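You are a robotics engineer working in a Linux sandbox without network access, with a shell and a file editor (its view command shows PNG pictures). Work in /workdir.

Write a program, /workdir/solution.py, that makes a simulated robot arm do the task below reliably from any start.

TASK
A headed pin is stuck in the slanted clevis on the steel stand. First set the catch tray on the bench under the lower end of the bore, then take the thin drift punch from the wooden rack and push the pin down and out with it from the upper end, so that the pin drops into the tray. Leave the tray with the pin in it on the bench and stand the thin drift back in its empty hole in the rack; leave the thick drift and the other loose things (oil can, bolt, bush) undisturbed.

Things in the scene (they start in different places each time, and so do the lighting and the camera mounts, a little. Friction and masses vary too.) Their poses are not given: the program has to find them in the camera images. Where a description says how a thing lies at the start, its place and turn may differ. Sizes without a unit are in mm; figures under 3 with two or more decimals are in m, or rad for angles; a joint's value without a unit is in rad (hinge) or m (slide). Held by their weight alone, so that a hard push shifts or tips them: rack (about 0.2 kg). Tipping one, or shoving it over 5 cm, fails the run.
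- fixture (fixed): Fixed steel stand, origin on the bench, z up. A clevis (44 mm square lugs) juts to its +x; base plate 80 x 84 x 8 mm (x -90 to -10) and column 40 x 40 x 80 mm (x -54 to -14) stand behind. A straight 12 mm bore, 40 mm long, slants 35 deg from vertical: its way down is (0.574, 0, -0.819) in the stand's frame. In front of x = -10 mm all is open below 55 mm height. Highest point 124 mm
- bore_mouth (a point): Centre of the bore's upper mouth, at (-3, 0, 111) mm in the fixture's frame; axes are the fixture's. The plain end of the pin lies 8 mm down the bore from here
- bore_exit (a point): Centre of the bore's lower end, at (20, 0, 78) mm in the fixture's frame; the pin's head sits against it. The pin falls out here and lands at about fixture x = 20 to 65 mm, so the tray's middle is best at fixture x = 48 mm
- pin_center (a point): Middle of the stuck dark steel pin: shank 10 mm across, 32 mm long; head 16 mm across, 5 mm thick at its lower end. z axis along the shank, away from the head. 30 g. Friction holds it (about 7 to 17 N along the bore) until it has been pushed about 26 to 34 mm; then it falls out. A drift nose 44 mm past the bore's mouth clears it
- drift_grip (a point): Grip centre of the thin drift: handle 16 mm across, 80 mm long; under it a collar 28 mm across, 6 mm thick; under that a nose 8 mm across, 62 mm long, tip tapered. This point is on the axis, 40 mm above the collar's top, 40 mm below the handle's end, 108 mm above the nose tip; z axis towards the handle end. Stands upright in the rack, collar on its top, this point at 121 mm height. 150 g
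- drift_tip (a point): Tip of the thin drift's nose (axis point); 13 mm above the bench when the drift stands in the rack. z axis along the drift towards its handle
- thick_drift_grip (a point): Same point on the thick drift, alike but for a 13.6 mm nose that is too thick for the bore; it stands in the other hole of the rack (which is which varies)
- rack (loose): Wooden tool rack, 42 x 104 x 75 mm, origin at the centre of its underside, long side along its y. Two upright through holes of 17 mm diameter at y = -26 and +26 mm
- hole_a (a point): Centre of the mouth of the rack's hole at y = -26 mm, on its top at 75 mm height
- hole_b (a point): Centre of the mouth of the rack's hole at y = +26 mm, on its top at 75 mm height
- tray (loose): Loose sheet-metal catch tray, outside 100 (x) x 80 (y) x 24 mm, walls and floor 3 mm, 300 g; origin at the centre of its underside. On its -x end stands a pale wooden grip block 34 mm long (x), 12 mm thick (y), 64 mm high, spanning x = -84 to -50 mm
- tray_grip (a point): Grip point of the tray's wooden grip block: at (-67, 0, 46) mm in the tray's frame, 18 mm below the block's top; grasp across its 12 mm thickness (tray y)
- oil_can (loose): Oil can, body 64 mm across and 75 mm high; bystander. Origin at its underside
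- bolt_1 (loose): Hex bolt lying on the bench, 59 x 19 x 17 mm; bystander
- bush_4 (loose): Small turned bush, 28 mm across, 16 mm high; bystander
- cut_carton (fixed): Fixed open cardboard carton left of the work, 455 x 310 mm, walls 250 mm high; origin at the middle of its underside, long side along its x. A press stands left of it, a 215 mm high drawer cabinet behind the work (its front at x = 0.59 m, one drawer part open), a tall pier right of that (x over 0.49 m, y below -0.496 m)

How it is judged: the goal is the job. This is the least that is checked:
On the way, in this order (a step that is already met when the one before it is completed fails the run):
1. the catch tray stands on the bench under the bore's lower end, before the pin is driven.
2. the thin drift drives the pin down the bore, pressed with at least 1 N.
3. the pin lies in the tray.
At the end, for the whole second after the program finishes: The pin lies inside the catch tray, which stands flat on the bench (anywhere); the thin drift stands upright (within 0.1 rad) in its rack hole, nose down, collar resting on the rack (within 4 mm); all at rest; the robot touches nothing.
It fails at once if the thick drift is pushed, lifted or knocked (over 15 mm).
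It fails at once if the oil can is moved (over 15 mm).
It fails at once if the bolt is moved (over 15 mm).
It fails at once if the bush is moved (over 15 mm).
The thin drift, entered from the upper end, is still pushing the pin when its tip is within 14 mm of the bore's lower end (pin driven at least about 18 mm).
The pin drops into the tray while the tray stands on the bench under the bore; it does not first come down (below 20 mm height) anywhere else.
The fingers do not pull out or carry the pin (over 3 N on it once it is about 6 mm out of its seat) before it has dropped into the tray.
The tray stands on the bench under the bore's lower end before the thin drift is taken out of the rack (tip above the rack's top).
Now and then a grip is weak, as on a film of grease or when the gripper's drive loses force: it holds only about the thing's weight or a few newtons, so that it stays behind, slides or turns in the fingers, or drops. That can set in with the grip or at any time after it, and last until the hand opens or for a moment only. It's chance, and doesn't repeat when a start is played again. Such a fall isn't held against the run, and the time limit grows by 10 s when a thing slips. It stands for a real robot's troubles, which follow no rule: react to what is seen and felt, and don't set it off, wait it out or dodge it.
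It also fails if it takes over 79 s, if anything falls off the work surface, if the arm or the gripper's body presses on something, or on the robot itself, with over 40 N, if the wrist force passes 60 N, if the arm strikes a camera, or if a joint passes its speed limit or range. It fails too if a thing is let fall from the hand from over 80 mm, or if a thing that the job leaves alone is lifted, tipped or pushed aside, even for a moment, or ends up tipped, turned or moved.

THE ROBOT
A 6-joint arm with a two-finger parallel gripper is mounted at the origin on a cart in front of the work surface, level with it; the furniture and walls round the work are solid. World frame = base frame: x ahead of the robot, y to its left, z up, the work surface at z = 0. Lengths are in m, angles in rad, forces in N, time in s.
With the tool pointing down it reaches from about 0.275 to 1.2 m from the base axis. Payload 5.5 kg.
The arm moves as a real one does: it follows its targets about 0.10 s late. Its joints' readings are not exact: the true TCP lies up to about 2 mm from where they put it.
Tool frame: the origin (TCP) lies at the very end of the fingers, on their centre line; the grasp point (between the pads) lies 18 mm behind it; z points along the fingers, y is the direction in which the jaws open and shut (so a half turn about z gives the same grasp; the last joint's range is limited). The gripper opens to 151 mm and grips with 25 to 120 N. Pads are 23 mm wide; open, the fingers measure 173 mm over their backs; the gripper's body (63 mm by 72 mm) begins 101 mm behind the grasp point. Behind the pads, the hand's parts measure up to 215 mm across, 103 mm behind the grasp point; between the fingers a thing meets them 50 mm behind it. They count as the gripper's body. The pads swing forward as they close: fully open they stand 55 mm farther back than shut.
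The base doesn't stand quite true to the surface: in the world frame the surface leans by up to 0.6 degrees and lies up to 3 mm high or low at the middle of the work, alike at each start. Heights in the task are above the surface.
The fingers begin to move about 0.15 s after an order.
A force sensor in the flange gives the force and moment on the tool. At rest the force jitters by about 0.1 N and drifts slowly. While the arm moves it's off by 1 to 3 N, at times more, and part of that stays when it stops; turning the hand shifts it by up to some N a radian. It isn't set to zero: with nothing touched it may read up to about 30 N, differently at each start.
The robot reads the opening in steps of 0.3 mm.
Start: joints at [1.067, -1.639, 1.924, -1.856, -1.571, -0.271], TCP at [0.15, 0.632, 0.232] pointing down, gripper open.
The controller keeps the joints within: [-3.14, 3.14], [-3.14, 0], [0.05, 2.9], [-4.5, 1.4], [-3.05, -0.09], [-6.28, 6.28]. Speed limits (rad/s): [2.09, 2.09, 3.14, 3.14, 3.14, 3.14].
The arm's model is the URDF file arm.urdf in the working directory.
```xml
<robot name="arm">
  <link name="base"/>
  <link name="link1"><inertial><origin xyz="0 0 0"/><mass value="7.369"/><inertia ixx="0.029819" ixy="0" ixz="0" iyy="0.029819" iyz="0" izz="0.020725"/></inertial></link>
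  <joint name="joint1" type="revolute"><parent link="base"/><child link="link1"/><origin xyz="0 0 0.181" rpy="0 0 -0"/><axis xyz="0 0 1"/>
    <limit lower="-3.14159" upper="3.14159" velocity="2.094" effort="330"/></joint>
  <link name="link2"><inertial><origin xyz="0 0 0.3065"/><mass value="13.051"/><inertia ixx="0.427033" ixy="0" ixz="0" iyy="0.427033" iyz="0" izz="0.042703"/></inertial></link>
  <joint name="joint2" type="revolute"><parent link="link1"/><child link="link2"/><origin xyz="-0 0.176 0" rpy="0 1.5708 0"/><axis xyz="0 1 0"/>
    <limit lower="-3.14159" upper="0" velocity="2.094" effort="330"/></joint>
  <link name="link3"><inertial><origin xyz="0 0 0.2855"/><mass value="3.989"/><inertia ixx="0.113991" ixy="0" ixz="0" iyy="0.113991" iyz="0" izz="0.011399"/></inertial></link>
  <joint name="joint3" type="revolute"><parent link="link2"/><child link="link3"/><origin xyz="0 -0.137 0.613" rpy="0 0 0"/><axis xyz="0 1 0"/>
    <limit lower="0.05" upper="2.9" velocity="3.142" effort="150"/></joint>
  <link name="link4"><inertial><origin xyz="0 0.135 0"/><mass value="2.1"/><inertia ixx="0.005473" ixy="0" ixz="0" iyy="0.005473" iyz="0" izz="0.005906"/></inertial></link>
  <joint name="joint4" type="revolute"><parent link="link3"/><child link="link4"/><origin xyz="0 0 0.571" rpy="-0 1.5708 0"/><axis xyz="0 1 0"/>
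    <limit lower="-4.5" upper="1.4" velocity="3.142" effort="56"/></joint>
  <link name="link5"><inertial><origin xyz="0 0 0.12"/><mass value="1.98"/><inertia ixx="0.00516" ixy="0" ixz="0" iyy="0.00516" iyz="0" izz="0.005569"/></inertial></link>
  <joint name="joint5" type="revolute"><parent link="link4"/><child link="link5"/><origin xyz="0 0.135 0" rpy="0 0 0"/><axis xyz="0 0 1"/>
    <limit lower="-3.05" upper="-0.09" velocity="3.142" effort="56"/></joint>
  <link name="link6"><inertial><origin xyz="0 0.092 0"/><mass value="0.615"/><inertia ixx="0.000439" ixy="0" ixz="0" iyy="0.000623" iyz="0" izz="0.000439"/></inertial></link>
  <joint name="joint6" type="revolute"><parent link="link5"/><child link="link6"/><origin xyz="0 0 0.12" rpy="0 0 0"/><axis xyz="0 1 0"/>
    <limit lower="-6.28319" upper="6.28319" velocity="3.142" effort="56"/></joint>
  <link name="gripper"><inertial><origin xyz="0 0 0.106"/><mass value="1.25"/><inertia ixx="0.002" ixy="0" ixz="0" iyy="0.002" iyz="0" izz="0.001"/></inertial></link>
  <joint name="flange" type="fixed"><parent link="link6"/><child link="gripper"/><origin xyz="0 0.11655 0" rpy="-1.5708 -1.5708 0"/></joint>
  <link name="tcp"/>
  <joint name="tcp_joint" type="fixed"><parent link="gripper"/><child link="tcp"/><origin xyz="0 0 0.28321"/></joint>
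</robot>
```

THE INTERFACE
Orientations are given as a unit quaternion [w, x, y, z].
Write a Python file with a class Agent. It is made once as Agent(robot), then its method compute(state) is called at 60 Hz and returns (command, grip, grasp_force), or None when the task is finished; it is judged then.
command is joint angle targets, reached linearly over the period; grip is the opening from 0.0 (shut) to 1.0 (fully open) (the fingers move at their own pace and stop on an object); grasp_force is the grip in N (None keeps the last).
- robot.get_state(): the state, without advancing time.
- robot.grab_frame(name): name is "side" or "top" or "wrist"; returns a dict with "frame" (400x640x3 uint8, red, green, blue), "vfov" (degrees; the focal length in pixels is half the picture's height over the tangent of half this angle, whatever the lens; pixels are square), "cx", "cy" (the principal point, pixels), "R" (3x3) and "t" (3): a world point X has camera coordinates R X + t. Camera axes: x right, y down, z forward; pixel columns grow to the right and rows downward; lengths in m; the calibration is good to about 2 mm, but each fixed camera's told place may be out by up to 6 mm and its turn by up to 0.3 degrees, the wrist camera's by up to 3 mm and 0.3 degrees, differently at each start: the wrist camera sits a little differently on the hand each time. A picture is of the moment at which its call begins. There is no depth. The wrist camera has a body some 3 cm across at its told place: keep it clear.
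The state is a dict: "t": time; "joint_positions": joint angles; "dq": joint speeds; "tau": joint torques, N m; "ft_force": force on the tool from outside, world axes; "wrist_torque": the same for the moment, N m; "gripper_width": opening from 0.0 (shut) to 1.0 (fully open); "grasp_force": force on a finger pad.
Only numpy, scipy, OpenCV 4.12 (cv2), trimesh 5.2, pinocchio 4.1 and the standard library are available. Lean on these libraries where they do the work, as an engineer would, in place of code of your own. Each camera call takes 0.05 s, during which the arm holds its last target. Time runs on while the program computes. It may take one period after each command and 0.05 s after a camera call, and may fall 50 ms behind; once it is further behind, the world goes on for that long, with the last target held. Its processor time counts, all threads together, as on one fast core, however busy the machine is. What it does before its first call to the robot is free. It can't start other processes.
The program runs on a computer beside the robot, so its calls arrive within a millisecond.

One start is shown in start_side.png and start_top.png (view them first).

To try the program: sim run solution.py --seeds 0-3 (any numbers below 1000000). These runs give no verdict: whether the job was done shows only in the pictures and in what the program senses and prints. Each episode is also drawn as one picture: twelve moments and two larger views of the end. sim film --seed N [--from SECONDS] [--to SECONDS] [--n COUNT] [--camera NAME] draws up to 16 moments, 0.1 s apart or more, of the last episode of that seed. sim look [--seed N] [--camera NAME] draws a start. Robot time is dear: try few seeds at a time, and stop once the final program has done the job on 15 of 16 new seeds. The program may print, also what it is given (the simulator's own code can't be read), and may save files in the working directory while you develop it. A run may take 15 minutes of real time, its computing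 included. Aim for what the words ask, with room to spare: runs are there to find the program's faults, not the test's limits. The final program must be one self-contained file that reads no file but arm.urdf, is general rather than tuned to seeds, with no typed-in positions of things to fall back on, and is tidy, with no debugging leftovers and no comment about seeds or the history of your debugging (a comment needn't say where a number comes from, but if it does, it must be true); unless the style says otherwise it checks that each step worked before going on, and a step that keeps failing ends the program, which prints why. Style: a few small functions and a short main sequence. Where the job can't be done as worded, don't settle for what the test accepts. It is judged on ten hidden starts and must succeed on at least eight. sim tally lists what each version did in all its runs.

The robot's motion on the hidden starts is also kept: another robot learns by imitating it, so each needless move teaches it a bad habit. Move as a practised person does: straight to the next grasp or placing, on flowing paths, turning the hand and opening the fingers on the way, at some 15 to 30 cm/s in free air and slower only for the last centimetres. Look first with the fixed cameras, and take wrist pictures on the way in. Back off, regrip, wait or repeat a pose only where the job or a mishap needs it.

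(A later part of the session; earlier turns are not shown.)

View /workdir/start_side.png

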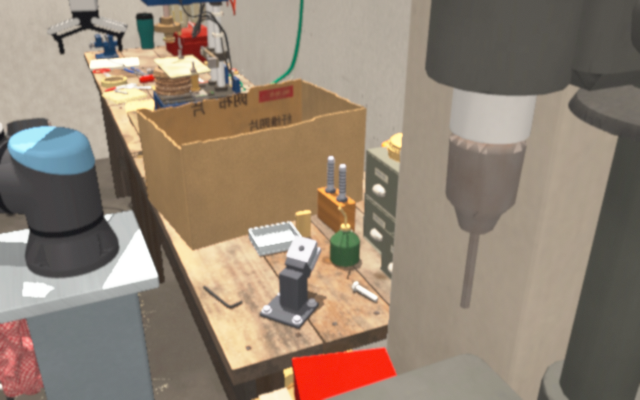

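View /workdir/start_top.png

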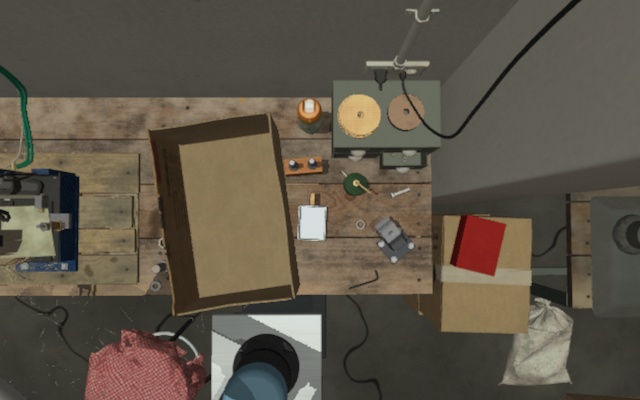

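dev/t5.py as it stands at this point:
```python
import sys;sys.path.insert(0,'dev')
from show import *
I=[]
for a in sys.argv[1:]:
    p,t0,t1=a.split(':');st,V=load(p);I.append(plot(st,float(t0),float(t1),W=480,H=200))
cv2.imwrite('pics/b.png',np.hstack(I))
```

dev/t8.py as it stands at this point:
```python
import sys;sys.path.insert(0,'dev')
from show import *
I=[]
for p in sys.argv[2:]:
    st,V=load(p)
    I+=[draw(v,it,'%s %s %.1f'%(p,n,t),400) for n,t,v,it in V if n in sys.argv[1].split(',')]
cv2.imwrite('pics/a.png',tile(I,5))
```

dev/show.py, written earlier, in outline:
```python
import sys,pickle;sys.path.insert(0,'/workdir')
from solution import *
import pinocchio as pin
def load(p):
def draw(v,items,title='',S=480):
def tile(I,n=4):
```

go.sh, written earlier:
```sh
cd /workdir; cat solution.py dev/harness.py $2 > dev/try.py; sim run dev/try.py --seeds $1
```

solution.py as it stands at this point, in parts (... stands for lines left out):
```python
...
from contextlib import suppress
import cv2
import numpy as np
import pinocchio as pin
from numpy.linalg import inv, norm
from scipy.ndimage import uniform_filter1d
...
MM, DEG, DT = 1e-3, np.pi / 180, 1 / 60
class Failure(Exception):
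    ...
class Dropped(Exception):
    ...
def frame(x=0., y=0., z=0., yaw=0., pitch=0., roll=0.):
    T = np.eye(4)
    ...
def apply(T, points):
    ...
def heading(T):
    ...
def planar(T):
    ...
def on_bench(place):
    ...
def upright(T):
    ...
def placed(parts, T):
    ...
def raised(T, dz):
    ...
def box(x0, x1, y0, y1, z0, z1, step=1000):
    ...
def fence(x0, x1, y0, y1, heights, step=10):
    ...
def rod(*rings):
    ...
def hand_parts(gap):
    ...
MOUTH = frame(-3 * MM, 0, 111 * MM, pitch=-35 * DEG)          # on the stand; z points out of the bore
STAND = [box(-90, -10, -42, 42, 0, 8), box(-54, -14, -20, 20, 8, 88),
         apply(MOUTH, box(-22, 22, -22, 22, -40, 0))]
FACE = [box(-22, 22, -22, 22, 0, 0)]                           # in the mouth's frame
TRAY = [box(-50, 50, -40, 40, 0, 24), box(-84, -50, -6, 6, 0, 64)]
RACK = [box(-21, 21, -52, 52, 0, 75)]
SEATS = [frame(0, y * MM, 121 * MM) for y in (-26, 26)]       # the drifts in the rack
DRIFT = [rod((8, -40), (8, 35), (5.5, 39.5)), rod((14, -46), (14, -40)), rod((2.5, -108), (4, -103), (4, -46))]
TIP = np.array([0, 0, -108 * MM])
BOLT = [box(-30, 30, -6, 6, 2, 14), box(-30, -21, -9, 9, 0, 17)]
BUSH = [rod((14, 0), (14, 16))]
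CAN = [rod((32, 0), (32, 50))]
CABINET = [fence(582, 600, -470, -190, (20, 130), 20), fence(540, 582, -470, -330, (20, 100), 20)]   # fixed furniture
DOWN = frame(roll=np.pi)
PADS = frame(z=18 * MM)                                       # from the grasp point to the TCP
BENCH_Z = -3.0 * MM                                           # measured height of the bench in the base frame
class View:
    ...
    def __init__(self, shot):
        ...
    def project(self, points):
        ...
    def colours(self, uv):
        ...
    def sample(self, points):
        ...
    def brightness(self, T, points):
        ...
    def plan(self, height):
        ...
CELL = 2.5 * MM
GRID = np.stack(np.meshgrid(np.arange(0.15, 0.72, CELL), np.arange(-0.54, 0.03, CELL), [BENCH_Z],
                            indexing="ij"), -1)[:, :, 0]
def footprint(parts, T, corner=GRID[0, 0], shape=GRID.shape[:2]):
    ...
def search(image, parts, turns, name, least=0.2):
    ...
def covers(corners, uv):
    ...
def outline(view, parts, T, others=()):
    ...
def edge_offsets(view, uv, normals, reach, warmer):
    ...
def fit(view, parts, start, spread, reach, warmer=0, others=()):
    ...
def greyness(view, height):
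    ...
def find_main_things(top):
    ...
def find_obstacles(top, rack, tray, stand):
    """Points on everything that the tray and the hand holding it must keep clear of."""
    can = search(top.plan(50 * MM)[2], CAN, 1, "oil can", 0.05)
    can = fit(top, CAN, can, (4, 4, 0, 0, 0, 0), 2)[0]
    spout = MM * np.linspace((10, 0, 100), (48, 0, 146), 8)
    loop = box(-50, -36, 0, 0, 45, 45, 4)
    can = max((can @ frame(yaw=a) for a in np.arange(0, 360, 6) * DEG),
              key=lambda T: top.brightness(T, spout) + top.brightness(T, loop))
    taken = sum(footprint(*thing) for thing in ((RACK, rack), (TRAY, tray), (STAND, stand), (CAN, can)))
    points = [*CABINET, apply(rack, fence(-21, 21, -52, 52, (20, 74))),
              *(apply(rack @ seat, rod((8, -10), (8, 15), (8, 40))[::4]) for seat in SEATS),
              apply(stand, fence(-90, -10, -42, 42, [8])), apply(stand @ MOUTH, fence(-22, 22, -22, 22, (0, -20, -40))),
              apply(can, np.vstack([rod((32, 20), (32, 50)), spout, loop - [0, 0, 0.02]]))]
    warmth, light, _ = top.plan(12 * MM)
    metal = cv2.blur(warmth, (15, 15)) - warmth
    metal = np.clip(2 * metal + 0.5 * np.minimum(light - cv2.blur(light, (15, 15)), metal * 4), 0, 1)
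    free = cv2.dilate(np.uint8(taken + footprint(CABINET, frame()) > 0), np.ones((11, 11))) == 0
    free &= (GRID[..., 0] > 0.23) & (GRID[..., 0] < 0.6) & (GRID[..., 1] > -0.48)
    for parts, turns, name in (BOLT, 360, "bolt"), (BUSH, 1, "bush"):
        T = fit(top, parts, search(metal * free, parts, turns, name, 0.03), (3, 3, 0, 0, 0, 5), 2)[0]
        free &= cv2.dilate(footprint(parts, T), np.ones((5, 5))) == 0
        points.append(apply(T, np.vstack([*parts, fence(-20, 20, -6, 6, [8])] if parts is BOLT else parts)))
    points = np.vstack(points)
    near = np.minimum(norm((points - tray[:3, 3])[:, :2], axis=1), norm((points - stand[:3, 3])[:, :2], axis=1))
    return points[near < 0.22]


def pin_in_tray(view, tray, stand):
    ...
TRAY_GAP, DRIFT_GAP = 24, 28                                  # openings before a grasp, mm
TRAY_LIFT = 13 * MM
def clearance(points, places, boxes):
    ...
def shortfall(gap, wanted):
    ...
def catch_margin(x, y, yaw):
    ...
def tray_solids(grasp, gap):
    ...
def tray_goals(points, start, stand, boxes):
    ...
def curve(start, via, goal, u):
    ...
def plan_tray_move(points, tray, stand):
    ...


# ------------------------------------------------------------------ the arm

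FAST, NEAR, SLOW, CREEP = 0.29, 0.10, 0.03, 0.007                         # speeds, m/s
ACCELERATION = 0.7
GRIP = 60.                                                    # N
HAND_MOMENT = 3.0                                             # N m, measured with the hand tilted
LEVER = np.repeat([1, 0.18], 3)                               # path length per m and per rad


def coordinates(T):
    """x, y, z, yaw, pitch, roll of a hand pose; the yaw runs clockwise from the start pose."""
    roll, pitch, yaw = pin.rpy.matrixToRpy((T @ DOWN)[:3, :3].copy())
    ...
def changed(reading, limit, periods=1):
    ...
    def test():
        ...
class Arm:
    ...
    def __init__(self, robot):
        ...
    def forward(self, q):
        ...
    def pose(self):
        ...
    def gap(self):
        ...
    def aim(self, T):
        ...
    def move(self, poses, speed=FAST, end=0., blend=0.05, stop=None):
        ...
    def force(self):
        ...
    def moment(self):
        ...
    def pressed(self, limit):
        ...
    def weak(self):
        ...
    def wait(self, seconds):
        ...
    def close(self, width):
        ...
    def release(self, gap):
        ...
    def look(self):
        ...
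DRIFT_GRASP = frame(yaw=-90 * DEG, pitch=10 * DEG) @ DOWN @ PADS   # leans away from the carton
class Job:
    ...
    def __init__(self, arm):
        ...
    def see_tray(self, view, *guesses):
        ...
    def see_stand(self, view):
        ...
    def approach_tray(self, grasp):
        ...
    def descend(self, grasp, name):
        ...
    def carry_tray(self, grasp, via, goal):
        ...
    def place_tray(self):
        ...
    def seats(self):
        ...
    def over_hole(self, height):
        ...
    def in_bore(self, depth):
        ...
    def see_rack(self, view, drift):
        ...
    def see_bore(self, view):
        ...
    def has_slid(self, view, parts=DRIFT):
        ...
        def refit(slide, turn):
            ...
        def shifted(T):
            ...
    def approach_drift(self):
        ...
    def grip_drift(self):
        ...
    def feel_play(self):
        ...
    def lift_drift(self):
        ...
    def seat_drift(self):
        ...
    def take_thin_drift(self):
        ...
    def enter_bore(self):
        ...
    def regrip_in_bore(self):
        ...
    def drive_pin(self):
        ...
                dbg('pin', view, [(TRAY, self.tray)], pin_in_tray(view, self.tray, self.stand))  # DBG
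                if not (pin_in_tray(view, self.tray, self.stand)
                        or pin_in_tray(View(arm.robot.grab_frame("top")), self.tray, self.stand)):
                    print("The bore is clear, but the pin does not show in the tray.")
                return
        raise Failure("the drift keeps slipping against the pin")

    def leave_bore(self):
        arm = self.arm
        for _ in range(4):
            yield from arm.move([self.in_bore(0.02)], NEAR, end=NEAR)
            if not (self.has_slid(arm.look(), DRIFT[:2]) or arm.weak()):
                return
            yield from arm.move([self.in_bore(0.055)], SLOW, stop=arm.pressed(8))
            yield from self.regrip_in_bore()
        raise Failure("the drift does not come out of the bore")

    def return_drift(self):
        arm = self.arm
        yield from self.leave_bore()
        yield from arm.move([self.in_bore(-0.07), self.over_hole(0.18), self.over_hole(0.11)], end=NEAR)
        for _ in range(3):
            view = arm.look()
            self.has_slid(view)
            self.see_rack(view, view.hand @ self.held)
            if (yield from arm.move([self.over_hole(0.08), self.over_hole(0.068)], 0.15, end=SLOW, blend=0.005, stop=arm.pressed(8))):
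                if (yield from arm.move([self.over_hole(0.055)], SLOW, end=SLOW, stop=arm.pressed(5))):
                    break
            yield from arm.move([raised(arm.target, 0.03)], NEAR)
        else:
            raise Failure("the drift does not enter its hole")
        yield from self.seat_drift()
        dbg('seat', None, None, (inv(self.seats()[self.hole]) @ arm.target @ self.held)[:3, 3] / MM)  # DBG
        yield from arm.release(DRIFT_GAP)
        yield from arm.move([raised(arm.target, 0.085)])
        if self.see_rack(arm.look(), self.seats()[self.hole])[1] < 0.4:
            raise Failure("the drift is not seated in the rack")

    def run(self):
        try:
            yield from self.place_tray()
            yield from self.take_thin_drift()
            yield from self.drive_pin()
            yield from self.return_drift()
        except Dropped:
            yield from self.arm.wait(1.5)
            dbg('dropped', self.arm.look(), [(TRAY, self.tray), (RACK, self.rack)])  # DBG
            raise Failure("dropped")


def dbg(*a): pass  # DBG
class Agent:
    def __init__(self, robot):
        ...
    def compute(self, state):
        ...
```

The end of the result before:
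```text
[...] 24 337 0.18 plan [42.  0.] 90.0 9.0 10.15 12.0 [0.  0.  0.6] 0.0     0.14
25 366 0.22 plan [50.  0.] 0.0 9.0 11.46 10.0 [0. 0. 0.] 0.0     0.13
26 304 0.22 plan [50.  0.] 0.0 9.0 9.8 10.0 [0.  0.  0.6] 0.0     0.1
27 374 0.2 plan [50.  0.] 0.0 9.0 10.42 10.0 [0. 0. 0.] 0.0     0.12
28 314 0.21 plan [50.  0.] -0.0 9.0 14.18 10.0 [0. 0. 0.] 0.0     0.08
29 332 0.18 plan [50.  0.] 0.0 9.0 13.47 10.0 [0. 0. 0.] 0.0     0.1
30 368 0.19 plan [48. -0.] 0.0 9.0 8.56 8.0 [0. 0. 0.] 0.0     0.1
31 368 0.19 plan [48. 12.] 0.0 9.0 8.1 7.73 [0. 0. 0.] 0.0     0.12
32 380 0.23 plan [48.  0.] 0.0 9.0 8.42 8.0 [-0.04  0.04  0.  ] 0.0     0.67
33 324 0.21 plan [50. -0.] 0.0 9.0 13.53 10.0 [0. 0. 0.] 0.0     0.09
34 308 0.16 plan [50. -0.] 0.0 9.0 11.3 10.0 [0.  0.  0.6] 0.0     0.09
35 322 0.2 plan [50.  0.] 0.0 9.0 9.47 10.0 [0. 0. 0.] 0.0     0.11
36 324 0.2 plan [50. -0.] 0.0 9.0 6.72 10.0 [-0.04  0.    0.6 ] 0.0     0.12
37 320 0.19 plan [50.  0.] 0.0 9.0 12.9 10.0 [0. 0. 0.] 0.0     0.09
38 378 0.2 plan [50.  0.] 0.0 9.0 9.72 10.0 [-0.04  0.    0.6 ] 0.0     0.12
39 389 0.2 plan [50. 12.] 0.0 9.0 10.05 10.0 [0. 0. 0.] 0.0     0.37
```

```bash
cd /workdir; sed -i 's/fence(-22, 22, -22, 22, (0, -20, -40))/fence(-22, 22, -22, 22, range(-40, 1, 8))/; s/HAND_MOMENT = 3.0/HAND_MOMENT = 3.2/' solution.py
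cat > dev/fault.py <<'E'

_B=Agent
class Agent(_B):
    def __init__(s,robot):
        _B.__init__(s,robot);s.job=s.steps.gi_frame.f_locals['self'];s.done={}
    def where(s):
        g=s.steps;n=[]
        while g is not None and g.gi_frame is not None: n.append(g.gi_code.co_name);g=g.gi_yieldfrom
        return n
    def compute(s,st):
        r=_B.compute(s,st)
        if r is None:return r
        w=s.where();j=s.job;tip=apply(inv(j.stand@MOUTH)@s.arm.pose()@j.held,TIP)
        for name,cond,n,gap in FAULTS:
            if name not in s.done and cond(w,tip): s.done[name]=0;print('%.2f'%st['t'],'FAULT',name)
            if name in s.done and s.done[name]<n: s.done[name]+=1;r=(r[0],gap/151,r[2])
        return r
E
cat dev/fault.py > dev/f1.py; cat >> dev/f1.py <<'E'
FAULTS=[('transit',lambda w,t:w[1:]==['drive_pin','move'] and norm(t)<.15,3,17),('push',lambda w,t:'drive_pin' in w and norm(t[:2])<.004 and t[2]<-.015,35,17)]
E
cat dev/fault.py > dev/f2.py; cat >> dev/f2.py <<'E'
FAULTS=[('leave',lambda w,t:'leave_bore' in w,22,17),('back',lambda w,t:w[1:]==['return_drift','move'] and norm(t)>.12,3,17)]
E
bash dev/go.sh 12 dev/f1.py; bash dev/go.sh 18 dev/f2.py
```

```text
seed 12: ran (32.47 s, 0.63 s of it while the program computed)
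  peaks (forces smoothed over 0.04 s; joint_speed as a share of its limit): {'wrist_N': 17.55, 'joint_speed': 0.4}
  printed:
    plan [42.  0.] 90.0 9.0 9.97 12.0 [-0.04  0.04  0.6 ] 0.0
    5.39 tray 0.59703535 [105.01 172.78]
    5.39 stand 0.7023385 [ 2.43 -1.23]
    8.51 tray 0.89250225 [ 70.08 118.97]
    8.51 stand 0.0 [0. 0.]
    The tray slipped; taking it again.
    plan [42.  0.] 90.0 9.0 10.68 13.59 [0. 0. 0.] 0.0
    11.93 tray 0.9777319 [42.85  0.59]
    11.93 stand 0.90481025 [0.71 1.52]
    13.30 rack 0.9909473 0.974359 [-0.03  0.53]
    14.80 play False False [-0.11  2.25]
    16.12 rack 0.9849738 0.9354839 [-0.12  0.6 ]
    17.85 rack 0.99079436 1.0 [0.05 3.96]
    18.28 held 1.0 [ 0.04  0.16 -1.01]
    19.75 FAULT transit
    20.70 held 0.9859155 [ 0.03  0.57 -3.96]
    20.70 held 0.9859155 [ 0.03  0.65 -4.53]
    20.70 bore 0.9880952 [-1.34 -0.24]
    22.62 FAULT push
    23.74 held 1.0 [-0.03  0.6  14.46]
    The drift slipped in the bore; taking it again.
    24.32 regrip 0.80409294 33.72
    25.43 held 0.9791667 [-0.03  0.02  3.12]
    25.43 pin True
    25.81 held 1.0 [-0.01  0.47  3.31]
    28.07 held 0.93939394 [0.07 0.35 3.71]
    28.07 held 0.93939394 [0.07 0.35 3.71]
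    28.07 rack 0.99462456 0.90939367 [-0.06  0.25]
    30.18 seat [-0.08  0.04  0.54]
    31.12 rack 0.9919193 0.9375 [0.08 0.03]
    log 2449
seed 12 drawn, picture: /workdir/pics/film_59_12.png
1 run
seed 18: ran (29.17 s, 0.53 s of it while the program computed)
  peaks (forces smoothed over 0.04 s; joint_speed as a share of its limit): {'wrist_N': 12.01, 'joint_speed': 0.46}
  printed:
    plan [42.  6.] 90.0 9.0 11.55 10.29 [0.   0.08 0.6 ] 0.0
    5.71 tray 0.9813104 [ 26.75 175.35]
    5.71 stand 0.70982563 [ 0.59 -2.28]
    11.49 tray 0.99226457 [42.19  7.1 ]
    11.49 stand 0.95257854 [-1.21  1.1 ]
    12.78 rack 0.9813945 1.0 [-0.01  0.61]
    14.51 rack 1.0 1.0 [-0.4   3.55]
    14.94 held 0.94 [-0.03  0.17 -0.91]
    17.09 held 1.0 [-0.13  0.64 -0.67]
    17.09 bore 1.0 [-0.84 -0.61]
    20.06 held 1.0 [-0.08  0.01 -1.01]
    20.06 pin False
    20.06 FAULT leave
    20.49 held 0.8607595 [ -0.23  -0.48 -35.09]
    The drift slipped in the bore; taking it again.
    21.21 regrip 0.9550562 61.47
    22.62 held 0.98 [-0.08  0.09 -0.75]
    23.91 FAULT back
    24.62 held 0.89705884 [-0.01  0.29 -8.53]
    24.62 rack 0.9993964 0.75397396 [0.14 1.09]
    26.81 seat [-0.09  0.03 -0.74]
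    27.76 rack 0.98476815 0.9736842 [-0.38 -0.35]
    log 2474
seed 18 drawn, picture: /workdir/pics/film_60_18.png
1 run
```

```bash
cd /workdir; python3 dev/t5.py 2449:6.2:8.6 2449:21.5:26 2474:6.5:11.5 2474:19.5:23; python3 dev/t8.py tray,regrip,pin,held 2449
```

View /workdir/pics/b.png

View /workdir/pics/a.png

View /workdir/pics/film_60_18.png

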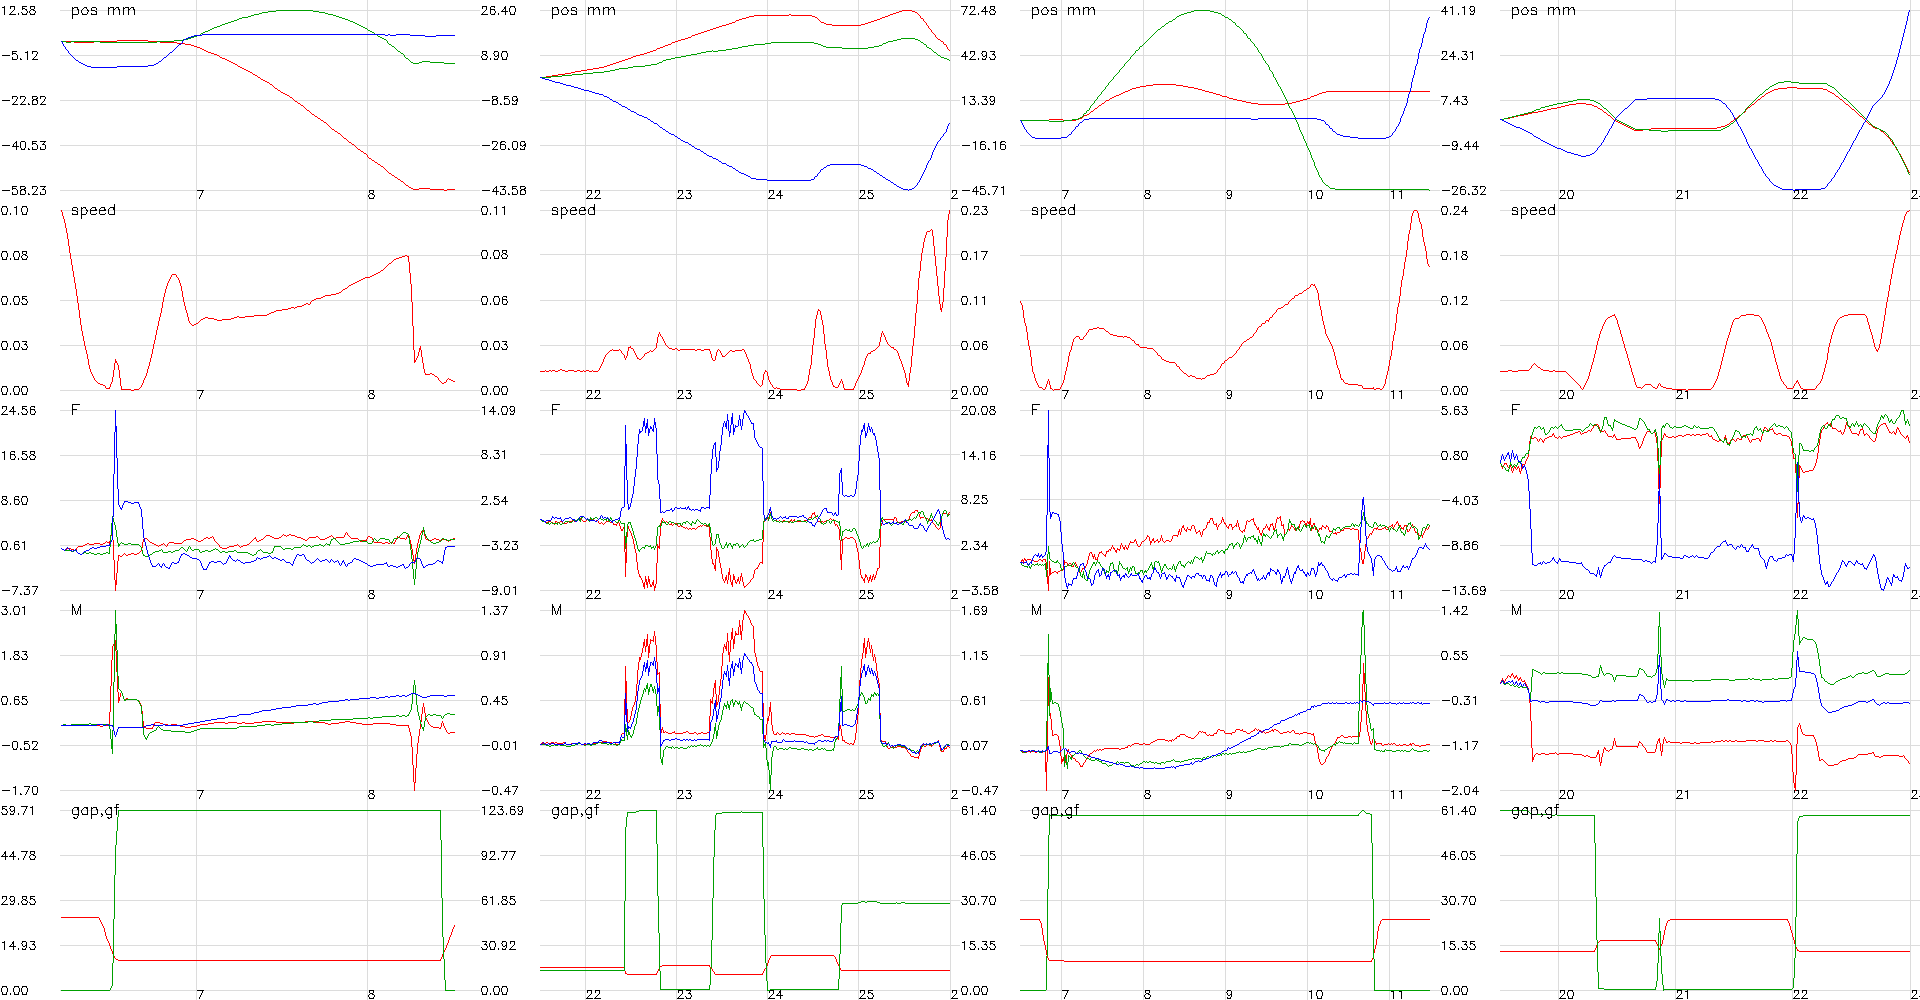

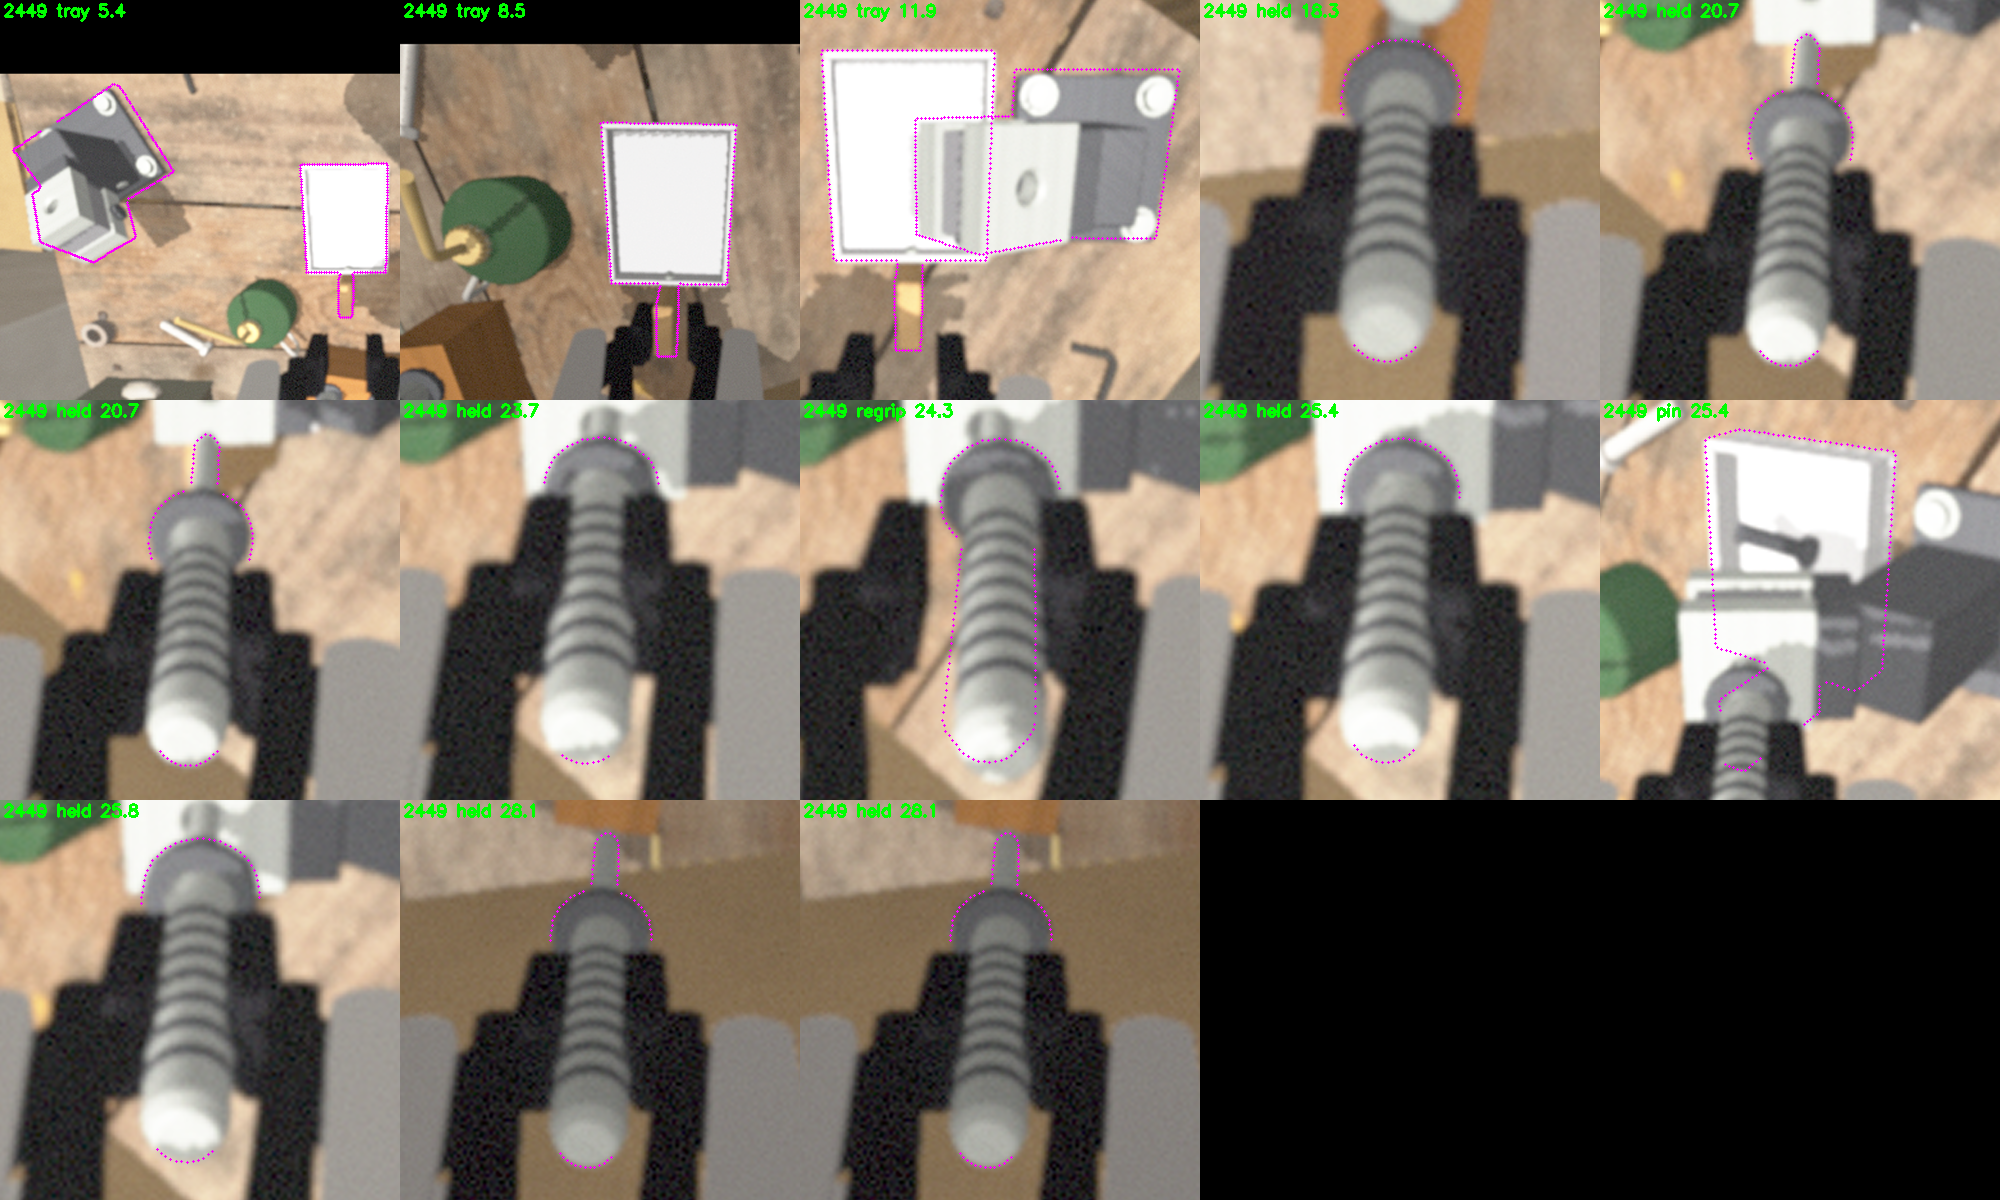

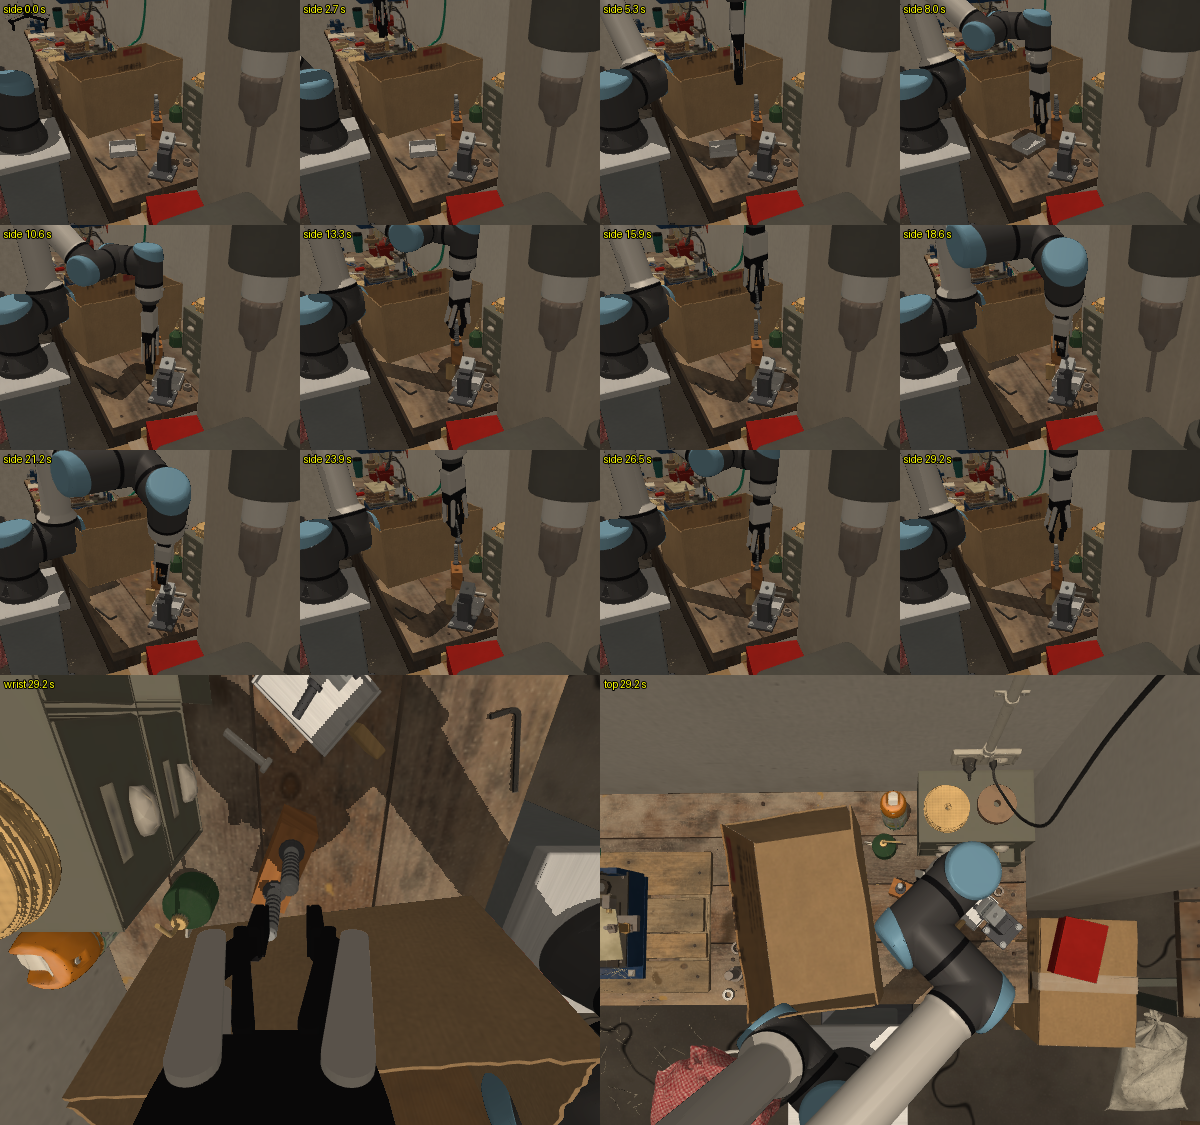

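```bash
cd /workdir; python3 - <<'E'
import sys;sys.path.insert(0,'dev')
from show import *
st,V=load(2449);l=None
for s in st:
    if 17<s['t']<24.2 and (l is None or abs(s['grasp_force']-l)>2): l=s['grasp_force'];print('%.2f %.1f %.1f'%(s['t'],l,s['gripper_width']*151),end=' | ')
E
```

```text
17.02 59.6 13.2 | 19.92 22.6 14.8 | 19.93 0.0 16.3 | 19.97 6.9 15.5 | 19.98 42.6 14.0 | 20.00 81.2 12.5 | 20.02 118.6 10.7 | 20.03 122.0 10.4 | 20.23 62.4 13.0 | 20.25 37.7 14.0 | 20.27 22.3 14.8 | 20.28 17.9 15.0 | 20.30 15.7 15.3 | 20.35 13.6 15.3 | 22.44 108.9 11.2 | 22.46 121.9 10.7 | 22.79 77.0 12.5 | 22.81 26.7 14.5 | 22.82 0.0 16.3 | 23.38 5.9 15.5 | 23.39 43.3 14.0 | 23.41 82.1 12.5 | 23.43 119.5 10.9 | 23.44 121.6 10.7 | 23.96 75.0 12.5 | 23.98 24.9 14.5 | 23.99 0.0 17.0 |
```

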